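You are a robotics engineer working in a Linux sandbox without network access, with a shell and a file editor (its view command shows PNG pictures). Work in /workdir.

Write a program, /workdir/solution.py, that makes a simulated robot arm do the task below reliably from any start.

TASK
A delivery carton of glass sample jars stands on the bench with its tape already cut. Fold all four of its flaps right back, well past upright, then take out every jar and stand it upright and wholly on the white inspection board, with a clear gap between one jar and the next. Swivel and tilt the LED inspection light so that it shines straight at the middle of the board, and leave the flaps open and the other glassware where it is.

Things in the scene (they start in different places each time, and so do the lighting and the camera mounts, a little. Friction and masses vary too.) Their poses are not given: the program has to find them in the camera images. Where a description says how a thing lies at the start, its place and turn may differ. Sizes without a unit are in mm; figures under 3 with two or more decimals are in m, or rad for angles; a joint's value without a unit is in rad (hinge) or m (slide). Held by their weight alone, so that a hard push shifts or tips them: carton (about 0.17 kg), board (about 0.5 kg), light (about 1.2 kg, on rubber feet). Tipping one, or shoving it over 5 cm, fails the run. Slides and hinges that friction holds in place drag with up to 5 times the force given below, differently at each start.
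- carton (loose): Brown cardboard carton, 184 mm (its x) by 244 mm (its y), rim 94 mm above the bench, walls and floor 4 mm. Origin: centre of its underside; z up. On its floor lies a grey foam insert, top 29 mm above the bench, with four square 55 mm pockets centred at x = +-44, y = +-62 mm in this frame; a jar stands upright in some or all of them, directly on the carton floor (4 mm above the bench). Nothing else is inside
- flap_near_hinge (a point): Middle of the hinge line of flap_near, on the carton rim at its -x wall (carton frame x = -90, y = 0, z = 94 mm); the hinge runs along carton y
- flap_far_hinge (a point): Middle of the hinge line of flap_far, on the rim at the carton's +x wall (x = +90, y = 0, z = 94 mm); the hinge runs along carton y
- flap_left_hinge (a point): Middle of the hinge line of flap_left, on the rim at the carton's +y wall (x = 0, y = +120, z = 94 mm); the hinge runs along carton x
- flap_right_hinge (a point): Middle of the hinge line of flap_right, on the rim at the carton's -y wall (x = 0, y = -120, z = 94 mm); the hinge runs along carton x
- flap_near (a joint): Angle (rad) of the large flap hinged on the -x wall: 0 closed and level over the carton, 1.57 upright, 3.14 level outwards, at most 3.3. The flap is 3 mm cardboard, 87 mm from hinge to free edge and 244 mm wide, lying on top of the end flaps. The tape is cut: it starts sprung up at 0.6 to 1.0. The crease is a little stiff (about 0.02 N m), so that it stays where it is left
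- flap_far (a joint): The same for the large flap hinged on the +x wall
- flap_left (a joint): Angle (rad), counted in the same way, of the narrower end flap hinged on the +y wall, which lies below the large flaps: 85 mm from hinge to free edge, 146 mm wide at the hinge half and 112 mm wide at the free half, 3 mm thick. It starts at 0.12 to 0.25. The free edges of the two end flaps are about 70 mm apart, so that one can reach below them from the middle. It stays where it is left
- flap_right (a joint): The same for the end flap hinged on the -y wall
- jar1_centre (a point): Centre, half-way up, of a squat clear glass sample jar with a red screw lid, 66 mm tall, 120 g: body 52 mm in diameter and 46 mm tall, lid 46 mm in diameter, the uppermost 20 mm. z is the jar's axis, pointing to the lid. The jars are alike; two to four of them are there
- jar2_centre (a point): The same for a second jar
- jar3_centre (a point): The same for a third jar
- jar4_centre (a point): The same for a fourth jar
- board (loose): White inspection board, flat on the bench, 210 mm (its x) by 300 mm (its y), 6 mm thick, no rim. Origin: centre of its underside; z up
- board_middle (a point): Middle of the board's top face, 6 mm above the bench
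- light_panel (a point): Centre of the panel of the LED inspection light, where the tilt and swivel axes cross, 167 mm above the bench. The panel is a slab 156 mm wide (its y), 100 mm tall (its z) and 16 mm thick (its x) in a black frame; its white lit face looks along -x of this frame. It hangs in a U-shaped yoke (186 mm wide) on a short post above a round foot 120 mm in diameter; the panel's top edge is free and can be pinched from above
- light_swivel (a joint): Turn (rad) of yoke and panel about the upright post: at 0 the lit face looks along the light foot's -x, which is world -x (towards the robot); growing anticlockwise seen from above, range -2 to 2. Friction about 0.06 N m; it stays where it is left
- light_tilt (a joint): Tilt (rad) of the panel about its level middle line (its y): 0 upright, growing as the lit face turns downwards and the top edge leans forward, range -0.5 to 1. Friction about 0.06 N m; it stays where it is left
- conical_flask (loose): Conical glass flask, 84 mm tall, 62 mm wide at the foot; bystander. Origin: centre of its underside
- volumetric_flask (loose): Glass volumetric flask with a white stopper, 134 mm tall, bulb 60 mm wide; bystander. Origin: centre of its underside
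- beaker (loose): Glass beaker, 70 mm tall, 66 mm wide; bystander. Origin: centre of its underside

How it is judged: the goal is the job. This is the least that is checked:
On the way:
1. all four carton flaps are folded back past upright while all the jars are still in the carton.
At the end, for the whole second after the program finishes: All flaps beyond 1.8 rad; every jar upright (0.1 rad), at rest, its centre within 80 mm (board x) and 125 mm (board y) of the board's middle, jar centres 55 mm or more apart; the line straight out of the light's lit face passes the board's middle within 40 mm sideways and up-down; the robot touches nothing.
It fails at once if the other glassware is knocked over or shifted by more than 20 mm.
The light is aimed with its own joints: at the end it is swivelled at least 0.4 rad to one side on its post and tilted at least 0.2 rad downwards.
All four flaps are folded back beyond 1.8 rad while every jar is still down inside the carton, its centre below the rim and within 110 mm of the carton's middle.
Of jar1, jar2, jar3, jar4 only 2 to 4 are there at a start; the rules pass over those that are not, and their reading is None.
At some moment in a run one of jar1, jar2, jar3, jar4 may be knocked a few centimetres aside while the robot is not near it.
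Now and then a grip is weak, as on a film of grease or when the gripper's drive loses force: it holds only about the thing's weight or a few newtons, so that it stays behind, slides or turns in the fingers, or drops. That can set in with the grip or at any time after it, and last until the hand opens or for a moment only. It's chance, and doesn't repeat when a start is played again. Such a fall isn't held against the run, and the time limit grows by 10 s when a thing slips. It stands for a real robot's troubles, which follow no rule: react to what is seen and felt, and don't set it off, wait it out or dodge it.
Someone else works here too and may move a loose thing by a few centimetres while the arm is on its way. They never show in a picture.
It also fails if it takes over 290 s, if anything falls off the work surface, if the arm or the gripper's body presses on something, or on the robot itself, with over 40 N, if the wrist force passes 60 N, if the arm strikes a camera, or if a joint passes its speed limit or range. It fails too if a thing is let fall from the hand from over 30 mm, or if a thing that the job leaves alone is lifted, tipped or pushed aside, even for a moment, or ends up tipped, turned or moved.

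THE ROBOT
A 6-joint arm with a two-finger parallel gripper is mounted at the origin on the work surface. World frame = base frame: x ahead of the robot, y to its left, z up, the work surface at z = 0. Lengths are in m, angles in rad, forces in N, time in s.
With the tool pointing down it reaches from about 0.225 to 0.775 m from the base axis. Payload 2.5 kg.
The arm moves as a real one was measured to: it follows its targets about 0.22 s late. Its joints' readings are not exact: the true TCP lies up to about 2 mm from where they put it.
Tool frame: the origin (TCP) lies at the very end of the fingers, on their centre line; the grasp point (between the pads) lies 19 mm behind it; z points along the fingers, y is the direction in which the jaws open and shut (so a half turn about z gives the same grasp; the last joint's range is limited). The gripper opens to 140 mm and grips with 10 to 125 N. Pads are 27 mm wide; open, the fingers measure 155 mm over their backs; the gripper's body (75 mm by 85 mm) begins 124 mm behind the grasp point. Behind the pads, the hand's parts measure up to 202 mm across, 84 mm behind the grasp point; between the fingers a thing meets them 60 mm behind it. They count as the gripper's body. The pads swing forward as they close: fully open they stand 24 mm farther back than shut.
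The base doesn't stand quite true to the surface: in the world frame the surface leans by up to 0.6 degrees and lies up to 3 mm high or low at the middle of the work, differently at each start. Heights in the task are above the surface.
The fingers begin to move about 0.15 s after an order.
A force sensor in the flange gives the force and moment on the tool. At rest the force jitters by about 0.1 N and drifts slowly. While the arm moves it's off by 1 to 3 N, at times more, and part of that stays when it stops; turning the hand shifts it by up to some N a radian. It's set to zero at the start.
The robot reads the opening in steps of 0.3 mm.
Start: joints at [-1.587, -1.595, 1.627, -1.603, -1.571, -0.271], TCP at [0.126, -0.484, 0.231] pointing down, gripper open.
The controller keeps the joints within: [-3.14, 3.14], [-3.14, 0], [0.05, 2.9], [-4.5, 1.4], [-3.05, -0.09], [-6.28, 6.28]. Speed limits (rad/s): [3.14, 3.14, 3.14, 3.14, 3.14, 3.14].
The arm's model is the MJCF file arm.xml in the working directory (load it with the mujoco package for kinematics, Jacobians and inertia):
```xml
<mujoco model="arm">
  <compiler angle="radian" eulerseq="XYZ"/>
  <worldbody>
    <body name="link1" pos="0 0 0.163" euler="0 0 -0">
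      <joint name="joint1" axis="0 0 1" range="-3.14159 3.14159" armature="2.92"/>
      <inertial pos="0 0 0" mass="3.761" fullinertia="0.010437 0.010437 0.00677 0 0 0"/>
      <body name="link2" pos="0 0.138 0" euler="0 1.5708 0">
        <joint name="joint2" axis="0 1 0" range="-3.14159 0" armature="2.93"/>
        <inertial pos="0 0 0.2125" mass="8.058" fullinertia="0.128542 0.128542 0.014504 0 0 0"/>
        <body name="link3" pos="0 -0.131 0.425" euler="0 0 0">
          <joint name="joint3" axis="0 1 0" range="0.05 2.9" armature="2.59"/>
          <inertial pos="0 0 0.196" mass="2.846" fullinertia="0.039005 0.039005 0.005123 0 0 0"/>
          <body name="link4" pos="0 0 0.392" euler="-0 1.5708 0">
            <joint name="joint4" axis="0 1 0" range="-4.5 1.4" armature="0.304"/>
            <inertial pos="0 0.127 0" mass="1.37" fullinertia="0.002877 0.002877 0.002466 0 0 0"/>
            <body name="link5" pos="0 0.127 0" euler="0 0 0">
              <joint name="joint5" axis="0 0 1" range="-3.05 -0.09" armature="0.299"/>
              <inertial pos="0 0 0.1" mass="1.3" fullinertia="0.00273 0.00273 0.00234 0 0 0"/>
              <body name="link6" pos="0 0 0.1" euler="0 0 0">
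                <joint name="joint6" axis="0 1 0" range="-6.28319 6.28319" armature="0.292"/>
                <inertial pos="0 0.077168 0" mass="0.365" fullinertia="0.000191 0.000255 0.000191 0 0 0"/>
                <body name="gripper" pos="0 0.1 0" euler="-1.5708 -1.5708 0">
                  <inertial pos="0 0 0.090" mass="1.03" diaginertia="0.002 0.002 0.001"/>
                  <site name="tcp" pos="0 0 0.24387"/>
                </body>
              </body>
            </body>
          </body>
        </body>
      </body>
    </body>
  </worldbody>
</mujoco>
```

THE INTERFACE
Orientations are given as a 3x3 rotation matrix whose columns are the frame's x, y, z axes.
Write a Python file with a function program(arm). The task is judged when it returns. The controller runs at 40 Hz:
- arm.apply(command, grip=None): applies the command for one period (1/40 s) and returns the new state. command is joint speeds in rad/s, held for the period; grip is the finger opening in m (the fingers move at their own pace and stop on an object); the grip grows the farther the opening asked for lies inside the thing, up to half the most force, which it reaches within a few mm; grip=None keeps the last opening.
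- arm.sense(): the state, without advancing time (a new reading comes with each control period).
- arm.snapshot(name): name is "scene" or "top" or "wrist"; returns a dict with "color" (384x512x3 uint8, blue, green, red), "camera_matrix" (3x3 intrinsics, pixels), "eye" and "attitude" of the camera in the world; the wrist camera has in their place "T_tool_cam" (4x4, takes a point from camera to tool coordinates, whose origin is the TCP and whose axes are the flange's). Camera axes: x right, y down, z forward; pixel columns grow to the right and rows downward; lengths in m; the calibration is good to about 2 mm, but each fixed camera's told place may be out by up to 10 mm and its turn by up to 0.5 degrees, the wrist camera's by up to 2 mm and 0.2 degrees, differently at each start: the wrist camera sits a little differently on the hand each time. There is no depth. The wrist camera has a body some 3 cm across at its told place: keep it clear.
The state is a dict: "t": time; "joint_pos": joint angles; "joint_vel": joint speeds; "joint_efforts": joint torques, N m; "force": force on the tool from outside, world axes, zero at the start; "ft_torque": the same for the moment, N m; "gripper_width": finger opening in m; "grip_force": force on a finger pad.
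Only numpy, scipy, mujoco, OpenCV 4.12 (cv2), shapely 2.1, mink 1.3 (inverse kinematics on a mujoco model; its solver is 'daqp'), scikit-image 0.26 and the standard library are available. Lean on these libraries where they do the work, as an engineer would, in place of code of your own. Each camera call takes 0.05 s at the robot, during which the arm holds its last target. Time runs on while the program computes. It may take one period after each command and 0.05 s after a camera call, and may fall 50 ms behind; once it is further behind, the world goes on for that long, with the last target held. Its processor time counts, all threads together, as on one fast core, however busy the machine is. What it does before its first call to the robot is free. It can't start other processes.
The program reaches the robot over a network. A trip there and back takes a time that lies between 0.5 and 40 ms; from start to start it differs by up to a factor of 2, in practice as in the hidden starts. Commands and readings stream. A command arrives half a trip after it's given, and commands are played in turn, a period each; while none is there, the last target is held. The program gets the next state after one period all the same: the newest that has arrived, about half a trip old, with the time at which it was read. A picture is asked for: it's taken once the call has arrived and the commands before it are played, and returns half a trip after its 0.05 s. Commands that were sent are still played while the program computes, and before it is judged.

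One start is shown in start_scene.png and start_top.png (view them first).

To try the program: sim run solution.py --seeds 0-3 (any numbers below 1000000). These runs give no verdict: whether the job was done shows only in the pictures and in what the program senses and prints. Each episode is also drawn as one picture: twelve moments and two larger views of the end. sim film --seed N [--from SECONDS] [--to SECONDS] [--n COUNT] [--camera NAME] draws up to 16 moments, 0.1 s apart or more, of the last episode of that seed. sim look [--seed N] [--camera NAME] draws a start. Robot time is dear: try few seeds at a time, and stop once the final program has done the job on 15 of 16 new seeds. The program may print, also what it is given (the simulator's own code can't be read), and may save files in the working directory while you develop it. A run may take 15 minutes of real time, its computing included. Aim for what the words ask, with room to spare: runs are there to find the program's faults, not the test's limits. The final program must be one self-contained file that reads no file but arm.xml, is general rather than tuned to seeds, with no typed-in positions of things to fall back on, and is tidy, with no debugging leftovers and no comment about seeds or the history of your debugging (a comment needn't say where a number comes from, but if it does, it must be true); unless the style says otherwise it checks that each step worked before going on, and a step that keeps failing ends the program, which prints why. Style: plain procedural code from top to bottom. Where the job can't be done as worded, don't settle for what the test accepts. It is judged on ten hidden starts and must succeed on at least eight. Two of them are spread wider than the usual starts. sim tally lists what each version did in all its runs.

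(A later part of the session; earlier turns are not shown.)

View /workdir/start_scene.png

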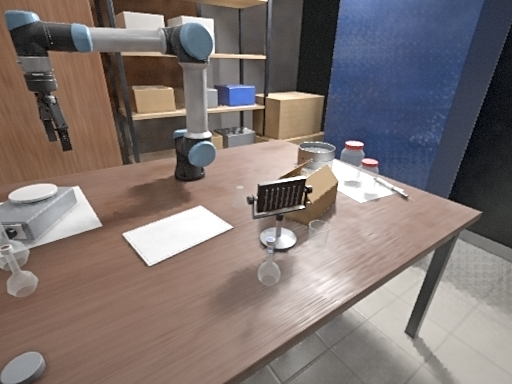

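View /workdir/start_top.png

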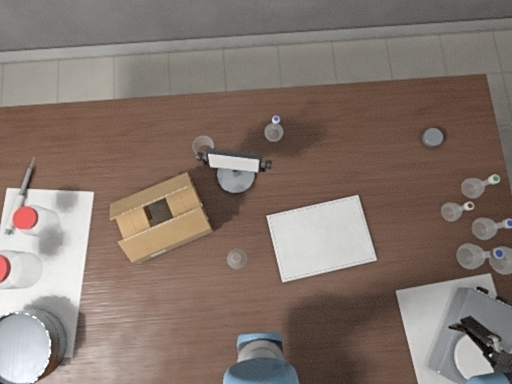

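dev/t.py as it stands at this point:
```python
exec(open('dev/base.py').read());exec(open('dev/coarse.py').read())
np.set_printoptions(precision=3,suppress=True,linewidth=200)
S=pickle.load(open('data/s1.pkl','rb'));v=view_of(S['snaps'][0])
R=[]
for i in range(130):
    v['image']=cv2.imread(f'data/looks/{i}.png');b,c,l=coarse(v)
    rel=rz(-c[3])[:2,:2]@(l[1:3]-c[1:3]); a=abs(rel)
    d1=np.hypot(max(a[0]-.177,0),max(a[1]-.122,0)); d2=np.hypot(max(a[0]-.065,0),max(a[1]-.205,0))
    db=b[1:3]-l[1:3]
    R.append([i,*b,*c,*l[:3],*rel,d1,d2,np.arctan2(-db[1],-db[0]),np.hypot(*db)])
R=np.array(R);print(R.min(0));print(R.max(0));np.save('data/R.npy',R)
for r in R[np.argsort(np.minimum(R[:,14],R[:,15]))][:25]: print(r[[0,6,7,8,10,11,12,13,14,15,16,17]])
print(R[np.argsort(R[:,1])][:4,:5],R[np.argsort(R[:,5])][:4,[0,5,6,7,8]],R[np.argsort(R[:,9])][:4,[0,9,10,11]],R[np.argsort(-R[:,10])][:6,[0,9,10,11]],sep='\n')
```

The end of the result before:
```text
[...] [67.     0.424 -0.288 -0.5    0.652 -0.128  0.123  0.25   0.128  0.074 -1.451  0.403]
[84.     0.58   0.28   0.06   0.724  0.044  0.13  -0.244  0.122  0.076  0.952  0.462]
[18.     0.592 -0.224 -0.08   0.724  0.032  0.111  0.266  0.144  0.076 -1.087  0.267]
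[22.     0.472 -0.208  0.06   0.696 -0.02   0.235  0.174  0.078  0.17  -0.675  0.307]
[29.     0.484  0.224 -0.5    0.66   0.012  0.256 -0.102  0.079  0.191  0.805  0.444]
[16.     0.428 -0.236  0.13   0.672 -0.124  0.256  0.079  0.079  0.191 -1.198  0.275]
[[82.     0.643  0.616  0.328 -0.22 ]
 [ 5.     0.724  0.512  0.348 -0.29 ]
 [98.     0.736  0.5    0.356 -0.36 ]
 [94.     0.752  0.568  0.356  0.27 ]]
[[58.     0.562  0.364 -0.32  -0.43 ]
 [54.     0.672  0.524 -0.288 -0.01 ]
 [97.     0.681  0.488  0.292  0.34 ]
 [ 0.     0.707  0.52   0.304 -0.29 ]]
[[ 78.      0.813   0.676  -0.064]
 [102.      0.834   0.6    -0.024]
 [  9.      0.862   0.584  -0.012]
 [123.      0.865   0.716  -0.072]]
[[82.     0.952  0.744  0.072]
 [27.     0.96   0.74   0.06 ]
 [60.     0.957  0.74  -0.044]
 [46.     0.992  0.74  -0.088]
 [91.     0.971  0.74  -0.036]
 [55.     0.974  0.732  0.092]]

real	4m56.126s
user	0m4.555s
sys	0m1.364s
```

```bash
cd /workdir; python -c "
import cv2,numpy as np
ims=[cv2.resize(cv2.imread(f'data/looks/{i}.png')[90:330,60:460],None,fx=1.6,fy=1.6,interpolation=cv2.INTER_CUBIC) for i in [57,107,47,6,48,23,56,64,34,82,58,78]]
cv2.imwrite('m.png',np.vstack([np.hstack(ims[r*3:r*3+3]) for r in range(4)]))"
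```

View /workdir/m.png

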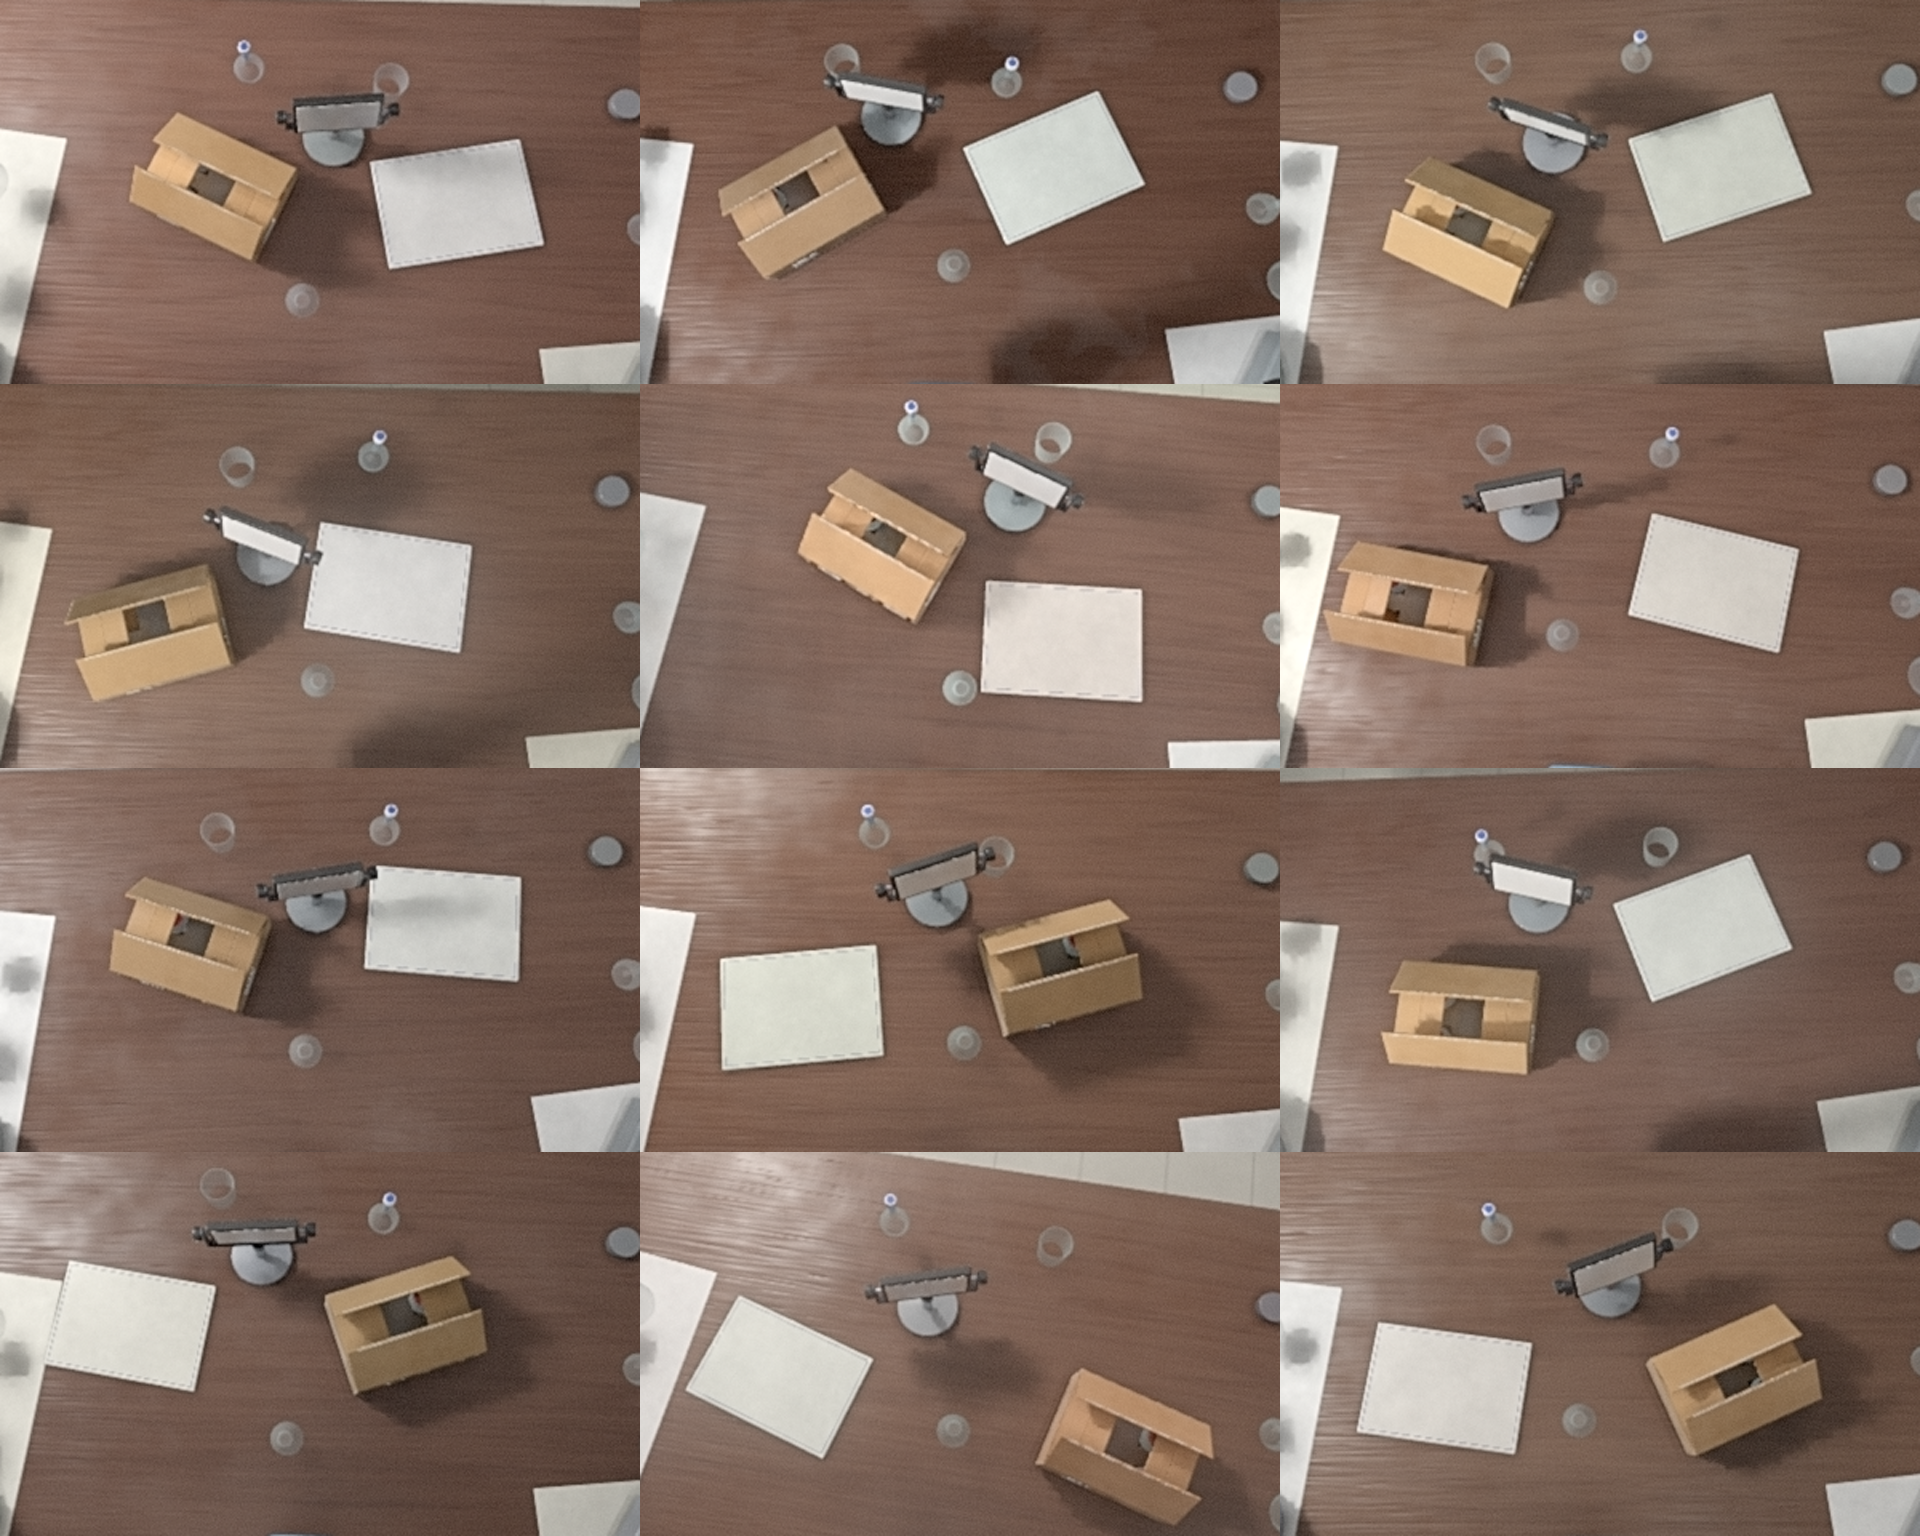

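```bash
cd /workdir; cat > dev/fits.py <<'EOF'
import shapely
from scipy import ndimage, optimize
def rect(a,b): return np.array([[a,b,0],[-a,b,0],[-a,-b,0],[a,-b,0.]])
def box_faces(h):
    out=[]
    for k in range(3):
        for s in(1,-1):
            f=rect(1,1)[::s]+[0,0,s]
            out.append(np.roll(f,k+1,axis=1)*h)
    return out
def contrast(view,faces,blur):
    key=('g',blur)
    if key not in view:
        im=view['image'].astype(np.float32); g=cv2.GaussianBlur(np.log(im[...,[0,2]]+25),(0,0),blur)
        view[key]=np.dstack([cv2.Sobel(g,-1,1,0),cv2.Sobel(g,-1,0,1)])*blur/8
    total=0
    for A,n,sign in faces:
        B=np.roll(A,-1,axis=1)
        front=np.einsum('si,si->s',np.cross(B[:,0]-A[:,0],B[:,1]-A[:,1]),view['eye']-A[:,0])>0
        a=project(view,A);b=np.roll(a,-1,axis=1);d=b-a;d/=np.linalg.norm(d,axis=2,keepdims=True)+1e-9
        L=np.linalg.norm(B[0]-A[0],axis=1); cnt=np.maximum(1,np.round(L/0.008)).astype(int)
        e=np.repeat(np.arange(len(L)),cnt); t=np.concatenate([(np.arange(c)+.5)/c for c in cnt])[:,None]
        px=a[:,e]*(1-t)+b[:,e]*t; c=0 if sign>0 else 1
        gx,gy=[ndimage.map_coordinates(view[key][...,k],[px[...,1],px[...,0]],order=1) for k in(c,c+2)]
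        total=total+front*np.tanh(sign*(gx*d[:,e,1]-gy*d[:,e,0])/0.25).sum(1)
    return total
def fit_edges(views,model,guess,spread):
    guess=np.array(guess,float);spread=np.array(spread,float)
    def cost(u,blur):
        f=model(guess+u.T.reshape(-1,len(guess))*spread); return -sum(contrast(v,f,blur) for v in views)
    r=optimize.differential_evolution(cost,[(-1,1)]*len(guess),args=(2.5,),vectorized=True,updating='deferred',seed=0,popsize=15,maxiter=60,tol=0.003,polish=False,x0=np.zeros(len(guess)))
    r=optimize.minimize(lambda u:cost(u,1.0)[0],r.x,method='BFGS',options=dict(eps=1e-3,maxiter=25,gtol=0.5))
    return guess+r.x*spread,-r.fun
def placed(P,R,c): return np.einsum('sij,nj->sni',R,P)+c[:,None]
def board_faces(p):
    return [(placed(rect(.105,.15),Rotation.from_euler('z',p[:,3:4]).as_matrix(),p[:,:3]+[0,0,.006]),0,1)]
GEO=[.071,.043,.009,.016,.059]
def light_faces(p):
    R=Rotation.from_euler('ZY',p[:,3:5]*[1,-1]).as_matrix();c=p[:,:3]+[0,0,.167]
    g=p[:,5:] if p.shape[1]>5 else np.tile(GEO,(len(p),1))
    lit=(box_faces(np.ones(3))[1]*g[:,None,[2,0,1]])@R.transpose(0,2,1)+c[:,None]
    a=np.linspace(0,2*np.pi,40,endpoint=False)
    foot=np.c_[np.cos(a),np.sin(a),np.ones(40)]*g[:,None,[4,4,3]]+p[:,None,:3]
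    return [(lit,0,1),(foot,0,1)]+[(placed(f,R,c),0,-1) for f in box_faces(np.array([.008,.078,.05]))]
def draw(v,loops,s=3):
    im=cv2.resize(v['image'],None,fx=s,fy=s,interpolation=cv2.INTER_CUBIC)
    for P in loops: cv2.polylines(im,[(((project(v,P)+.5)*s-.5)*16).round().astype(np.int32)],True,(0,255,0),1,cv2.LINE_AA,4)
    return im
EOF
cat > dev/t.py <<'EOF'
for f in['base','coarse','fits']:exec(open(f'dev/{f}.py').read())
import glob
np.set_printoptions(precision=4,suppress=True,linewidth=200)
out=[]
for f in sorted(glob.glob('data/s2*')):
    S=pickle.load(open(f,'rb'));V=[view_of(s) for s in S['snaps']];b,c,l=S['coarse']
    t=time.time();print('board',b,*fit_edges(V[3:4],board_faces,[b[1],b[2],0,b[3]],[.04,.04,.01,.15]),time.time()-t)
    t=time.time();p,sc=fit_edges(V[4:6],light_faces,[l[1],l[2],0,0,0],[.04,.04,.01,.7,.5]);print('light',l,p,sc,time.time()-t)
    for k in(4,5):print('  single',*fit_edges(V[k:k+1],light_faces,[l[1],l[2],0,0,0],[.04,.04,.01,.7,.5]))
    p,sc=fit_edges(V[4:6],light_faces,[*p,*GEO],[.004,.004,.006,.05,.08,.002,.003,.002,.008,.002]);print('  geo',p,sc)
    R=rz(p[3]);extra=[np.array([[0,-.093,.167],[0,-.093,.1],[0,.093,.1],[0,.093,.167],[0,.11,.167],[0,-.11,.167]])@R.T+p[:3]]
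    out.append(np.hstack([draw(V[k],[f[0][0] for f in light_faces(p[None])]+extra)[150:750,390:1140] for k in(4,5)]))
cv2.imwrite('m.png',np.vstack(out))
EOF
python dev/t.py
```

View /workdir/m.png

```text
board [ 0.9741  0.412  -0.28   -0.36  ] [ 0.4058 -0.28   -0.0058 -0.3469] 119.2808026969671 0.22330832481384277
light [0.9522 0.632  0.032  0.    ] [ 0.6271  0.0337 -0.0024  0.0279 -0.2042] 157.9674380310731 1.5216224193572998
  single [ 0.6265  0.0334 -0.006   0.0216 -0.221 ] 62.4269620849004
  single [ 0.6297  0.0339 -0.0056  0.0193 -0.2149] 103.67041951473065
  geo [ 0.6257  0.0337 -0.0017  0.018  -0.1923  0.0707  0.0428  0.0072  0.0095  0.0599] 163.13733697548122
board [ 0.8502  0.524   0.332  -0.29  ] [ 0.5249  0.3418 -0.0048 -0.2622] 115.65957116023911 0.17131829261779785
light [0.8812 0.624  0.076  0.    ] [ 0.6264  0.0853 -0.0042  0.3112 -0.2209] 156.42897500211683 2.14168643951416
  single [ 0.6256  0.0847 -0.0097  0.3033 -0.2413] 64.79586742440257
  single [ 0.6278  0.0855 -0.0054  0.3136 -0.23  ] 104.43335816900259
  geo [ 0.625   0.0848 -0.0034  0.3085 -0.2259  0.0705  0.0429  0.0074  0.0099  0.0593] 154.0585420516641
board [ 0.9281  0.42   -0.24    0.2   ] [ 0.4148 -0.2407 -0.0016  0.1919] 120.06985086300801 0.1582012176513672
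light [ 0.9807  0.684  -0.084   0.    ] [ 0.6772 -0.0819  0.0013 -0.2225 -0.0801] 127.360335203537 1.51666259765625
  single [ 0.6766 -0.0817  0.0099 -0.2027 -0.0732] 55.43079754629161
  single [ 0.6789 -0.0823 -0.0024 -0.2191 -0.0952] 84.13751065957005
  geo [ 0.6747 -0.082   0.0029 -0.2027 -0.0925  0.0699  0.0408  0.007   0.0151  0.0587] 148.58585529019325
board [ 0.9341  0.604   0.324  -0.08  ] [ 0.6112  0.3174 -0.0024 -0.0644] 112.19616995135891 0.11141252517700195
light [0.9641 0.636  0.04   0.    ] [ 0.6501  0.0295 -0.01    0.0321 -0.018 ] 105.03263157469272 1.8435420989990234
  single [ 0.6508  0.0293 -0.0087  0.0205 -0.0038] 34.56408598092743
  single [ 0.6535  0.0295 -0.0098  0.0295 -0.1347] 86.34079968072936
  geo [ 0.6497  0.0299 -0.013   0.0203 -0.0082  0.0698  0.0419  0.0071  0.0227  0.0592] 122.89733902470383
```

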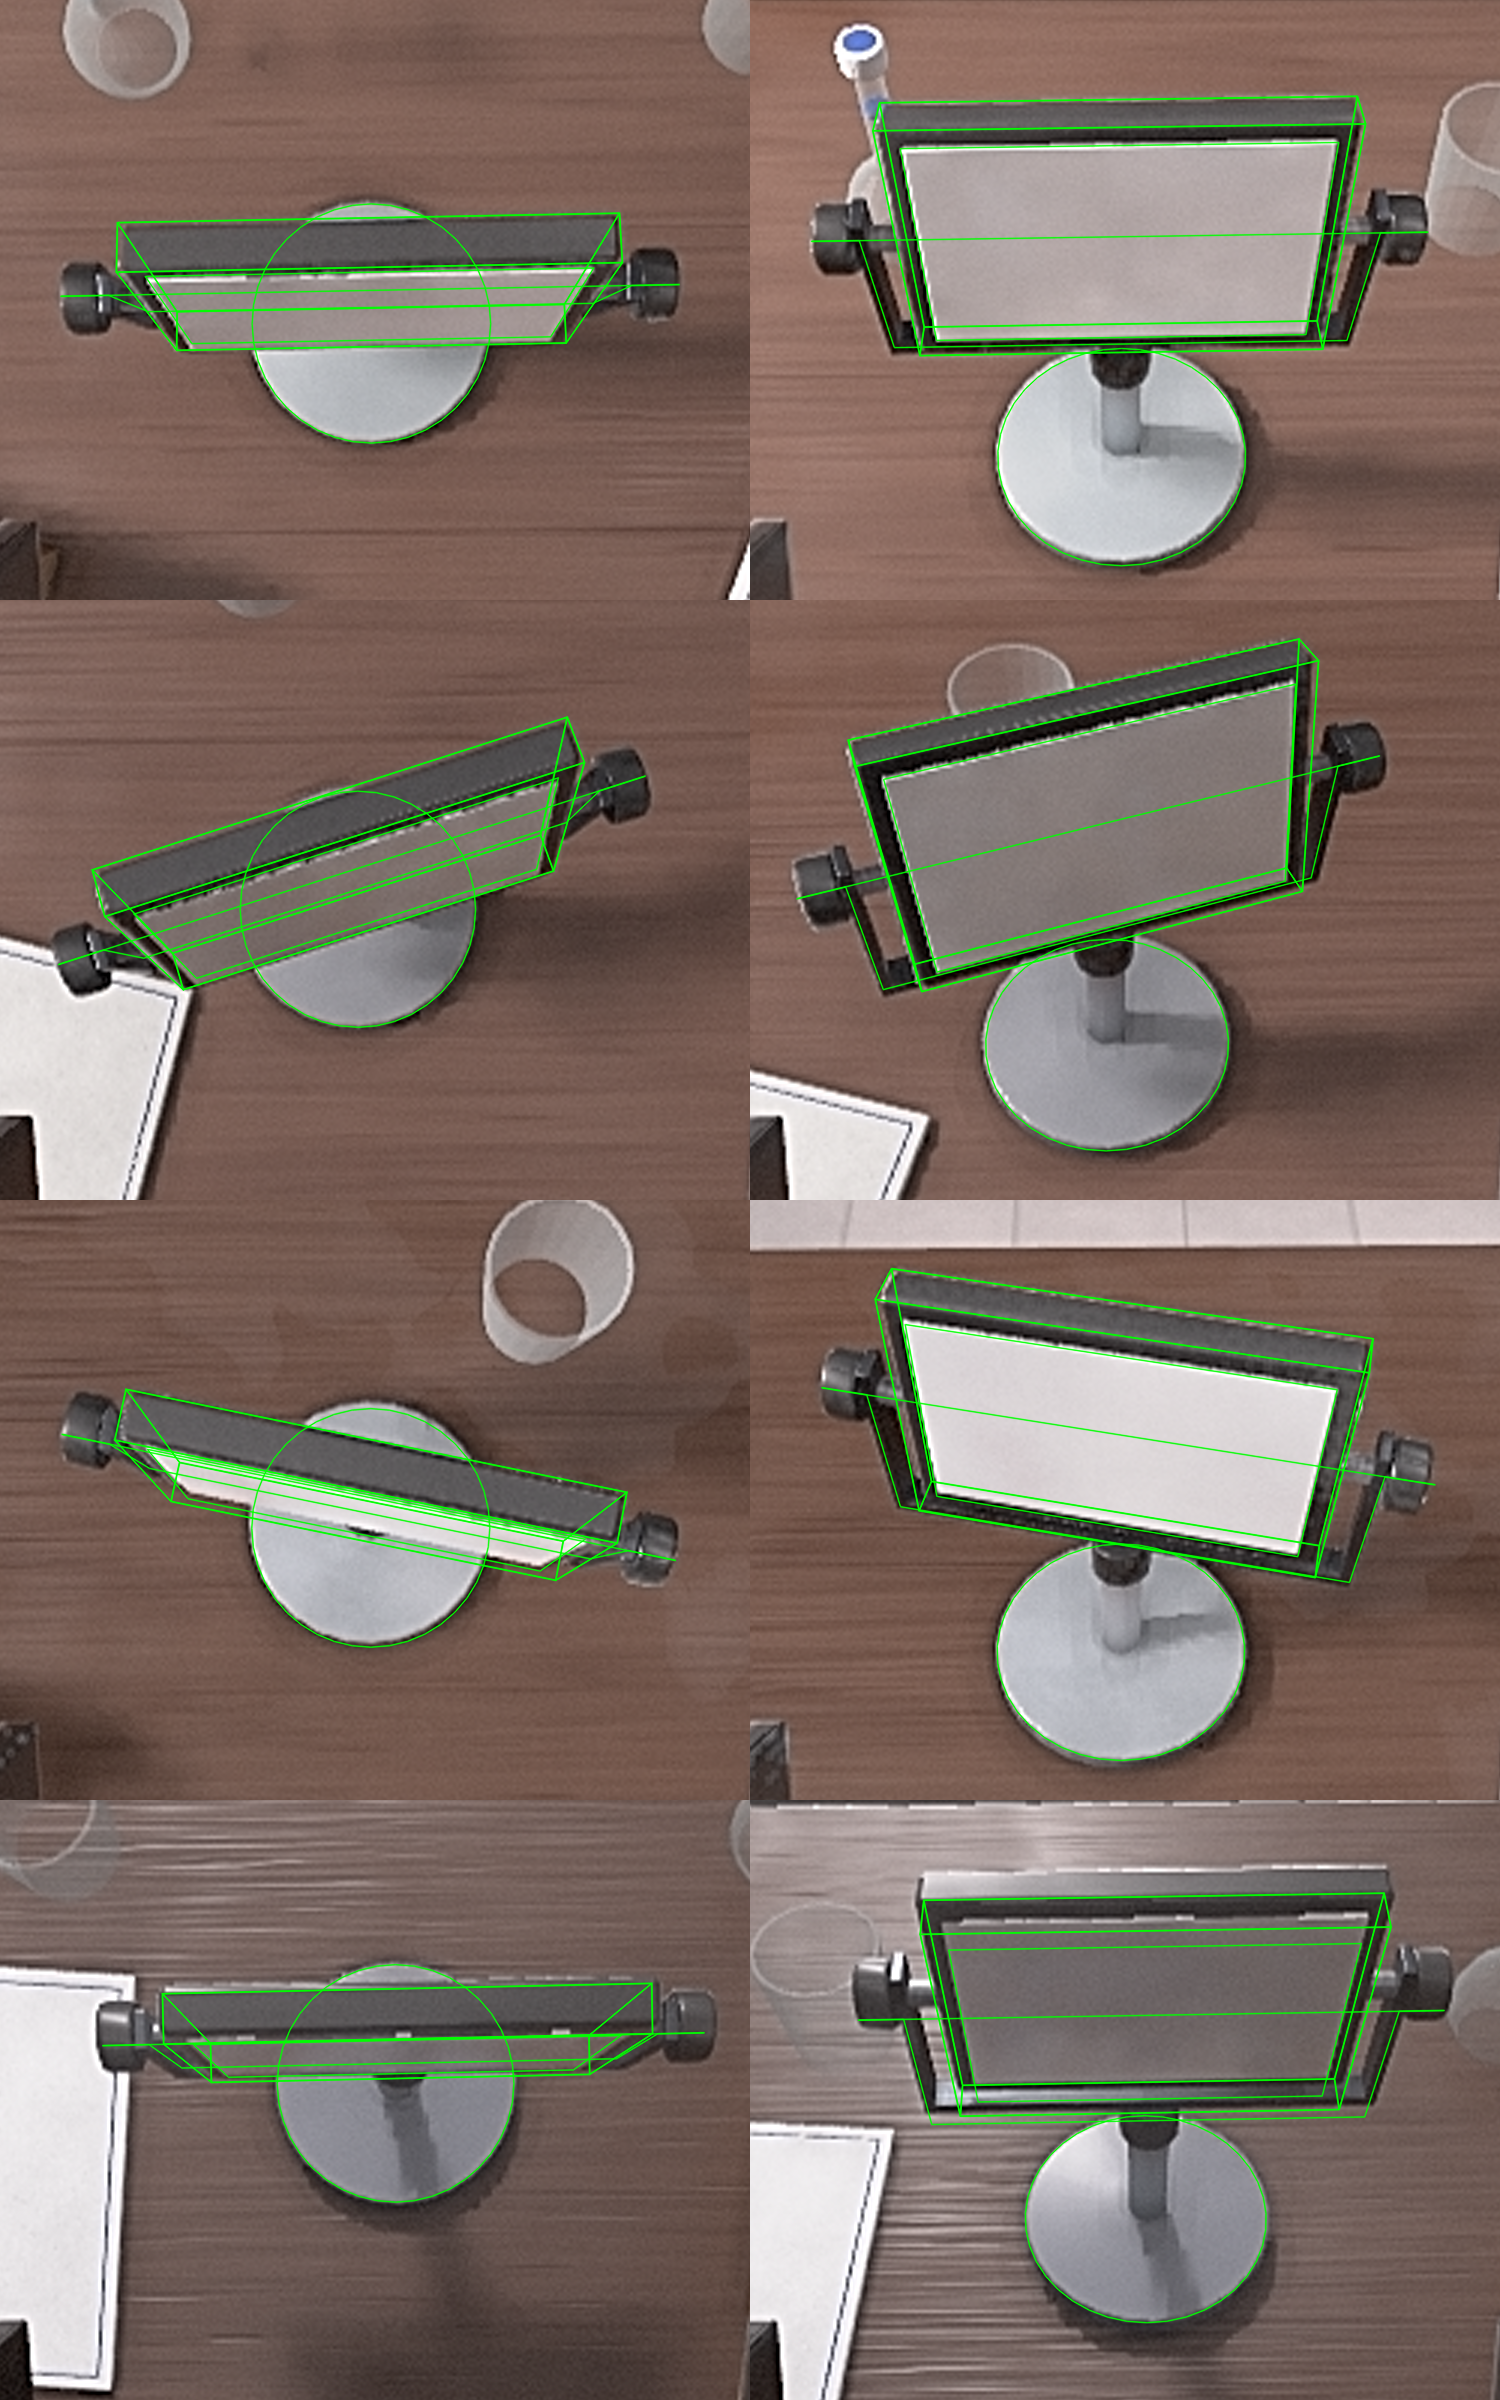

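```bash
cd /workdir; python - <<'EOF'
s=open('dev/fits.py').read()
a=s.index('def contrast');b=s.index('def draw')
s=s[:a]+'''
def outline(corners,step=0.008):
    """points round a polygon and edge direction"""
    ends=np.roll(corners,-1,axis=0); pts=[];dirs=[]
    for a,b in zip(corners,ends):
        n=max(1,round(np.linalg.norm(b-a)/step)); t=(np.arange(n)[:,None]+.5)/n
        pts.append(a+t*(b-a)); dirs.append(np.tile((b-a)/np.linalg.norm(b-a),(n,1)))
    pts,dirs=np.vstack(pts),np.vstack(dirs)
    normal=np.cross(corners[1]-corners[0],corners[2]-corners[1])
    return np.stack([pts,pts+1e-3*dirs,pts+normal/np.linalg.norm(normal)])
def gradients(view,blur):
    g=cv2.GaussianBlur(np.log(view['image'][...,[0,2]].astype(np.float32)+25),(0,0),blur)
    return np.dstack([cv2.Sobel(g,-1,1,0),cv2.Sobel(g,-1,0,1)])*blur/8
def contrast(view,grad,E,w):
    front=((E[:,2]-E[:,0])*(view['eye']-E[:,0])).sum(-1)>0
    px=project(view,E[:,:2]); d=px[:,1]-px[:,0]; d/=np.linalg.norm(d,axis=2,keepdims=True)+1e-9
    at=[px[:,0,:,1],px[:,0,:,0],np.broadcast_to(w<0,front.shape)]
    gx=ndimage.map_coordinates(grad[...,:2],at,order=1);gy=ndimage.map_coordinates(grad[...,2:],at,order=1)
    return (front*np.tanh((gx*d[...,1]-gy*d[...,0])/0.2))@w
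def fit_edges(views,model,guess,spread):
    guess=np.array(guess,float);spread=np.array(spread,float)
    def cost(u,grads):
        E,w=model(guess+u.T.reshape(-1,len(guess))*spread); return -sum(contrast(v,g,E,w) for v,g in zip(views,grads))
    u=np.zeros(len(guess));reach=1
    for blur,reach in((2.0,1),(0.9,0.25)):
        r=optimize.differential_evolution(cost,np.c_[u-reach,u+reach],args=([gradients(v,blur) for v in views],),vectorized=True,updating='deferred',seed=0,popsize=15,maxiter=60,tol=0.002,polish=False,x0=u,recombination=0.9)
        u=r.x
    return guess+u*spread,-r.fun
def placed(P,R,c): return P@R.transpose(0,2,1)[:,None]+c[:,None,None]
BOARD=outline(rect(.105,.15),0.015)
def board_faces(p):
    return placed(BOARD,Rotation.from_euler('z',p[:,3:4]).as_matrix(),p[:,:3]+[0,0,.006]),np.ones(BOARD.shape[1])
def mk(a=.0705,b=.0428,x=.008,h=.011,r=.0595,wf=.5,wk=.5):
    global LIT,FOOT,FRAME,KNOB,W
    LIT=outline(box_faces(np.array([x,a,b]))[1])
    t=np.linspace(0,2*np.pi,40,endpoint=False);FOOT=outline(np.c_[r*np.cos(t),r*np.sin(t),np.full(40,h)])
    FRAME=np.hstack([outline(f,0.016) for f in box_faces(np.array([.008,.078,.05]))])
    W=np.r_[np.ones(LIT.shape[1]+FOOT.shape[1]),np.full(FRAME.shape[1],-wf*2)]
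mk()
def light_faces(p):
    R=Rotation.from_euler('ZY',p[:,3:5]*[1,-1]).as_matrix();c=p[:,:3]+[0,0,.167]
    return np.concatenate([placed(LIT,R,c),FOOT+p[:,None,None,:3],placed(FRAME,R,c)],axis=2),W
def drawp(v,P,s=3):
    im=cv2.resize(v['image'],None,fx=s,fy=s,interpolation=cv2.INTER_CUBIC)
    for p in (project(v,P)+.5)*s-.5: cv2.circle(im,tuple(p.round().astype(int).tolist()),1,(0,255,0),-1)
    return im
'''+s[b:]
open('dev/fits.py','w').write(s)
EOF
cat > dev/t.py <<'EOF'
for f in['base','coarse','fits']:exec(open(f'dev/{f}.py').read())
import glob
np.set_printoptions(precision=4,suppress=True,linewidth=200)
out=[]
for f in sorted(glob.glob('data/s2*')):
    S=pickle.load(open(f,'rb'));V=[view_of(s) for s in S['snaps']];b,c,l=S['coarse']
    t=time.time();print('board',*fit_edges(V[3:4],board_faces,[b[1],b[2],0,b[3]],[.04,.04,.01,.15]),time.time()-t)
    for kw in [dict(wf=0),dict(wf=0,h=.014),dict(wf=.25),dict(wf=.5)]:
        mk(**kw)
        t=time.time();p,sc=fit_edges(V[4:6],light_faces,[l[1],l[2],0,0,0],[.04,.04,.01,.7,.5]);print('  light',kw,p,round(sc,1),round(time.time()-t,2),*fit_edges(V[5:6],light_faces,[l[1],l[2],0,0,0],[.04,.04,.01,.7,.5]))
        if kw==dict(wf=0): out.append(np.hstack([drawp(V[k],np.vstack([light_faces(p[None])[0][0,0]]))[150:700,390:1140] for k in(4,5)]))
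cv2.imwrite('m.png',np.vstack(out))
EOF
python dev/t.py
```

View /workdir/m.png

```text
board [ 0.4057 -0.2801 -0.0056 -0.3495] 65.78931094842025 0.1081395149230957
  light {'wf': 0} [ 0.6259  0.034   0.      0.0206 -0.2038] 149.9 0.96 [ 0.626   0.034  -0.0001  0.0213 -0.2003] 88.38363951083426
  light {'wf': 0, 'h': 0.014} [ 0.6258  0.0341 -0.0009  0.0203 -0.2054] 150.4 0.61 [ 0.6249  0.0339  0.0001  0.021  -0.2033] 88.90073526901125
  light {'wf': 0.25} [ 0.6258  0.0341 -0.0002  0.0196 -0.2017] 154.4 0.85 [ 0.628   0.0341 -0.003   0.0193 -0.2058] 93.50245685493888
  light {'wf': 0.5} [ 0.6259  0.0341 -0.0006  0.0229 -0.1987] 159.1 0.77 [ 0.629   0.0339 -0.0046  0.02   -0.206 ] 100.42093074225285
board [ 0.5249  0.3417 -0.0041 -0.2629] 64.5259937056262 0.10189485549926758
  light {'wf': 0} [ 0.6243  0.0852 -0.0016  0.3084 -0.2394] 137.9 0.99 [ 0.624   0.085  -0.0013  0.3145 -0.2462] 84.39264906745048
  light {'wf': 0, 'h': 0.014} [ 0.6244  0.0852 -0.0019  0.3092 -0.242 ] 136.5 0.89 [ 0.6227  0.0849 -0.0002  0.3185 -0.2427] 83.00636702207423
  light {'wf': 0.25} [ 0.6244  0.0851 -0.0019  0.3126 -0.2355] 145.4 1.0 [ 0.6259  0.0852 -0.0036  0.318  -0.2375] 91.42627590264433
  light {'wf': 0.5} [ 0.6246  0.0849 -0.0022  0.3184 -0.2316] 153.4 1.05 [ 0.6267  0.0852 -0.0044  0.319  -0.2351] 100.62295966698055
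board [ 0.4147 -0.2408 -0.0002  0.1931] 66.0424620812061 0.10131597518920898
  light {'wf': 0} [ 0.6772 -0.0819  0.0032 -0.21   -0.0557] 160.0 0.77 [ 0.6772 -0.0819  0.0031 -0.2118 -0.0439] 89.47921672837353
  light {'wf': 0, 'h': 0.014} [ 0.677  -0.0819  0.0026 -0.2113 -0.0595] 158.8 0.94 [ 0.6758 -0.082   0.0041 -0.2142 -0.0474] 88.33423621120667
  light {'wf': 0.25} [ 0.6769 -0.0818  0.0031 -0.2096 -0.0604] 160.4 0.84 [ 0.6787 -0.0825  0.0001 -0.2143 -0.0542] 91.68949501429219
  light {'wf': 0.5} [ 0.6766 -0.0817  0.0035 -0.2111 -0.0651] 162.0 1.07 [ 0.6792 -0.0827 -0.0008 -0.213  -0.0579] 96.14118336474054
board [ 0.611   0.3175 -0.0018 -0.0629] 63.05120386602819 0.090545654296875
  light {'wf': 0} [0.6502 0.0297 0.0004 0.0163 0.0015] 123.9 0.98 [ 0.6505  0.0296 -0.0001  0.0232 -0.0016] 75.04709782880127
  light {'wf': 0, 'h': 0.014} [ 0.6502  0.0297  0.0001  0.016  -0.0007] 119.5 1.12 [ 0.6499  0.0296  0.0004  0.0223 -0.0018] 71.33894351119513
  light {'wf': 0.25} [ 0.6502  0.0297  0.0005  0.0163 -0.0002] 127.5 1.12 [ 0.6511  0.0297 -0.0004  0.022   0.0023] 80.70759588559973
  light {'wf': 0.5} [0.65   0.0297 0.0009 0.0143 0.0025] 131.4 1.08 [ 0.6515  0.0298 -0.0009  0.0199  0.0013] 87.01182237546683
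```

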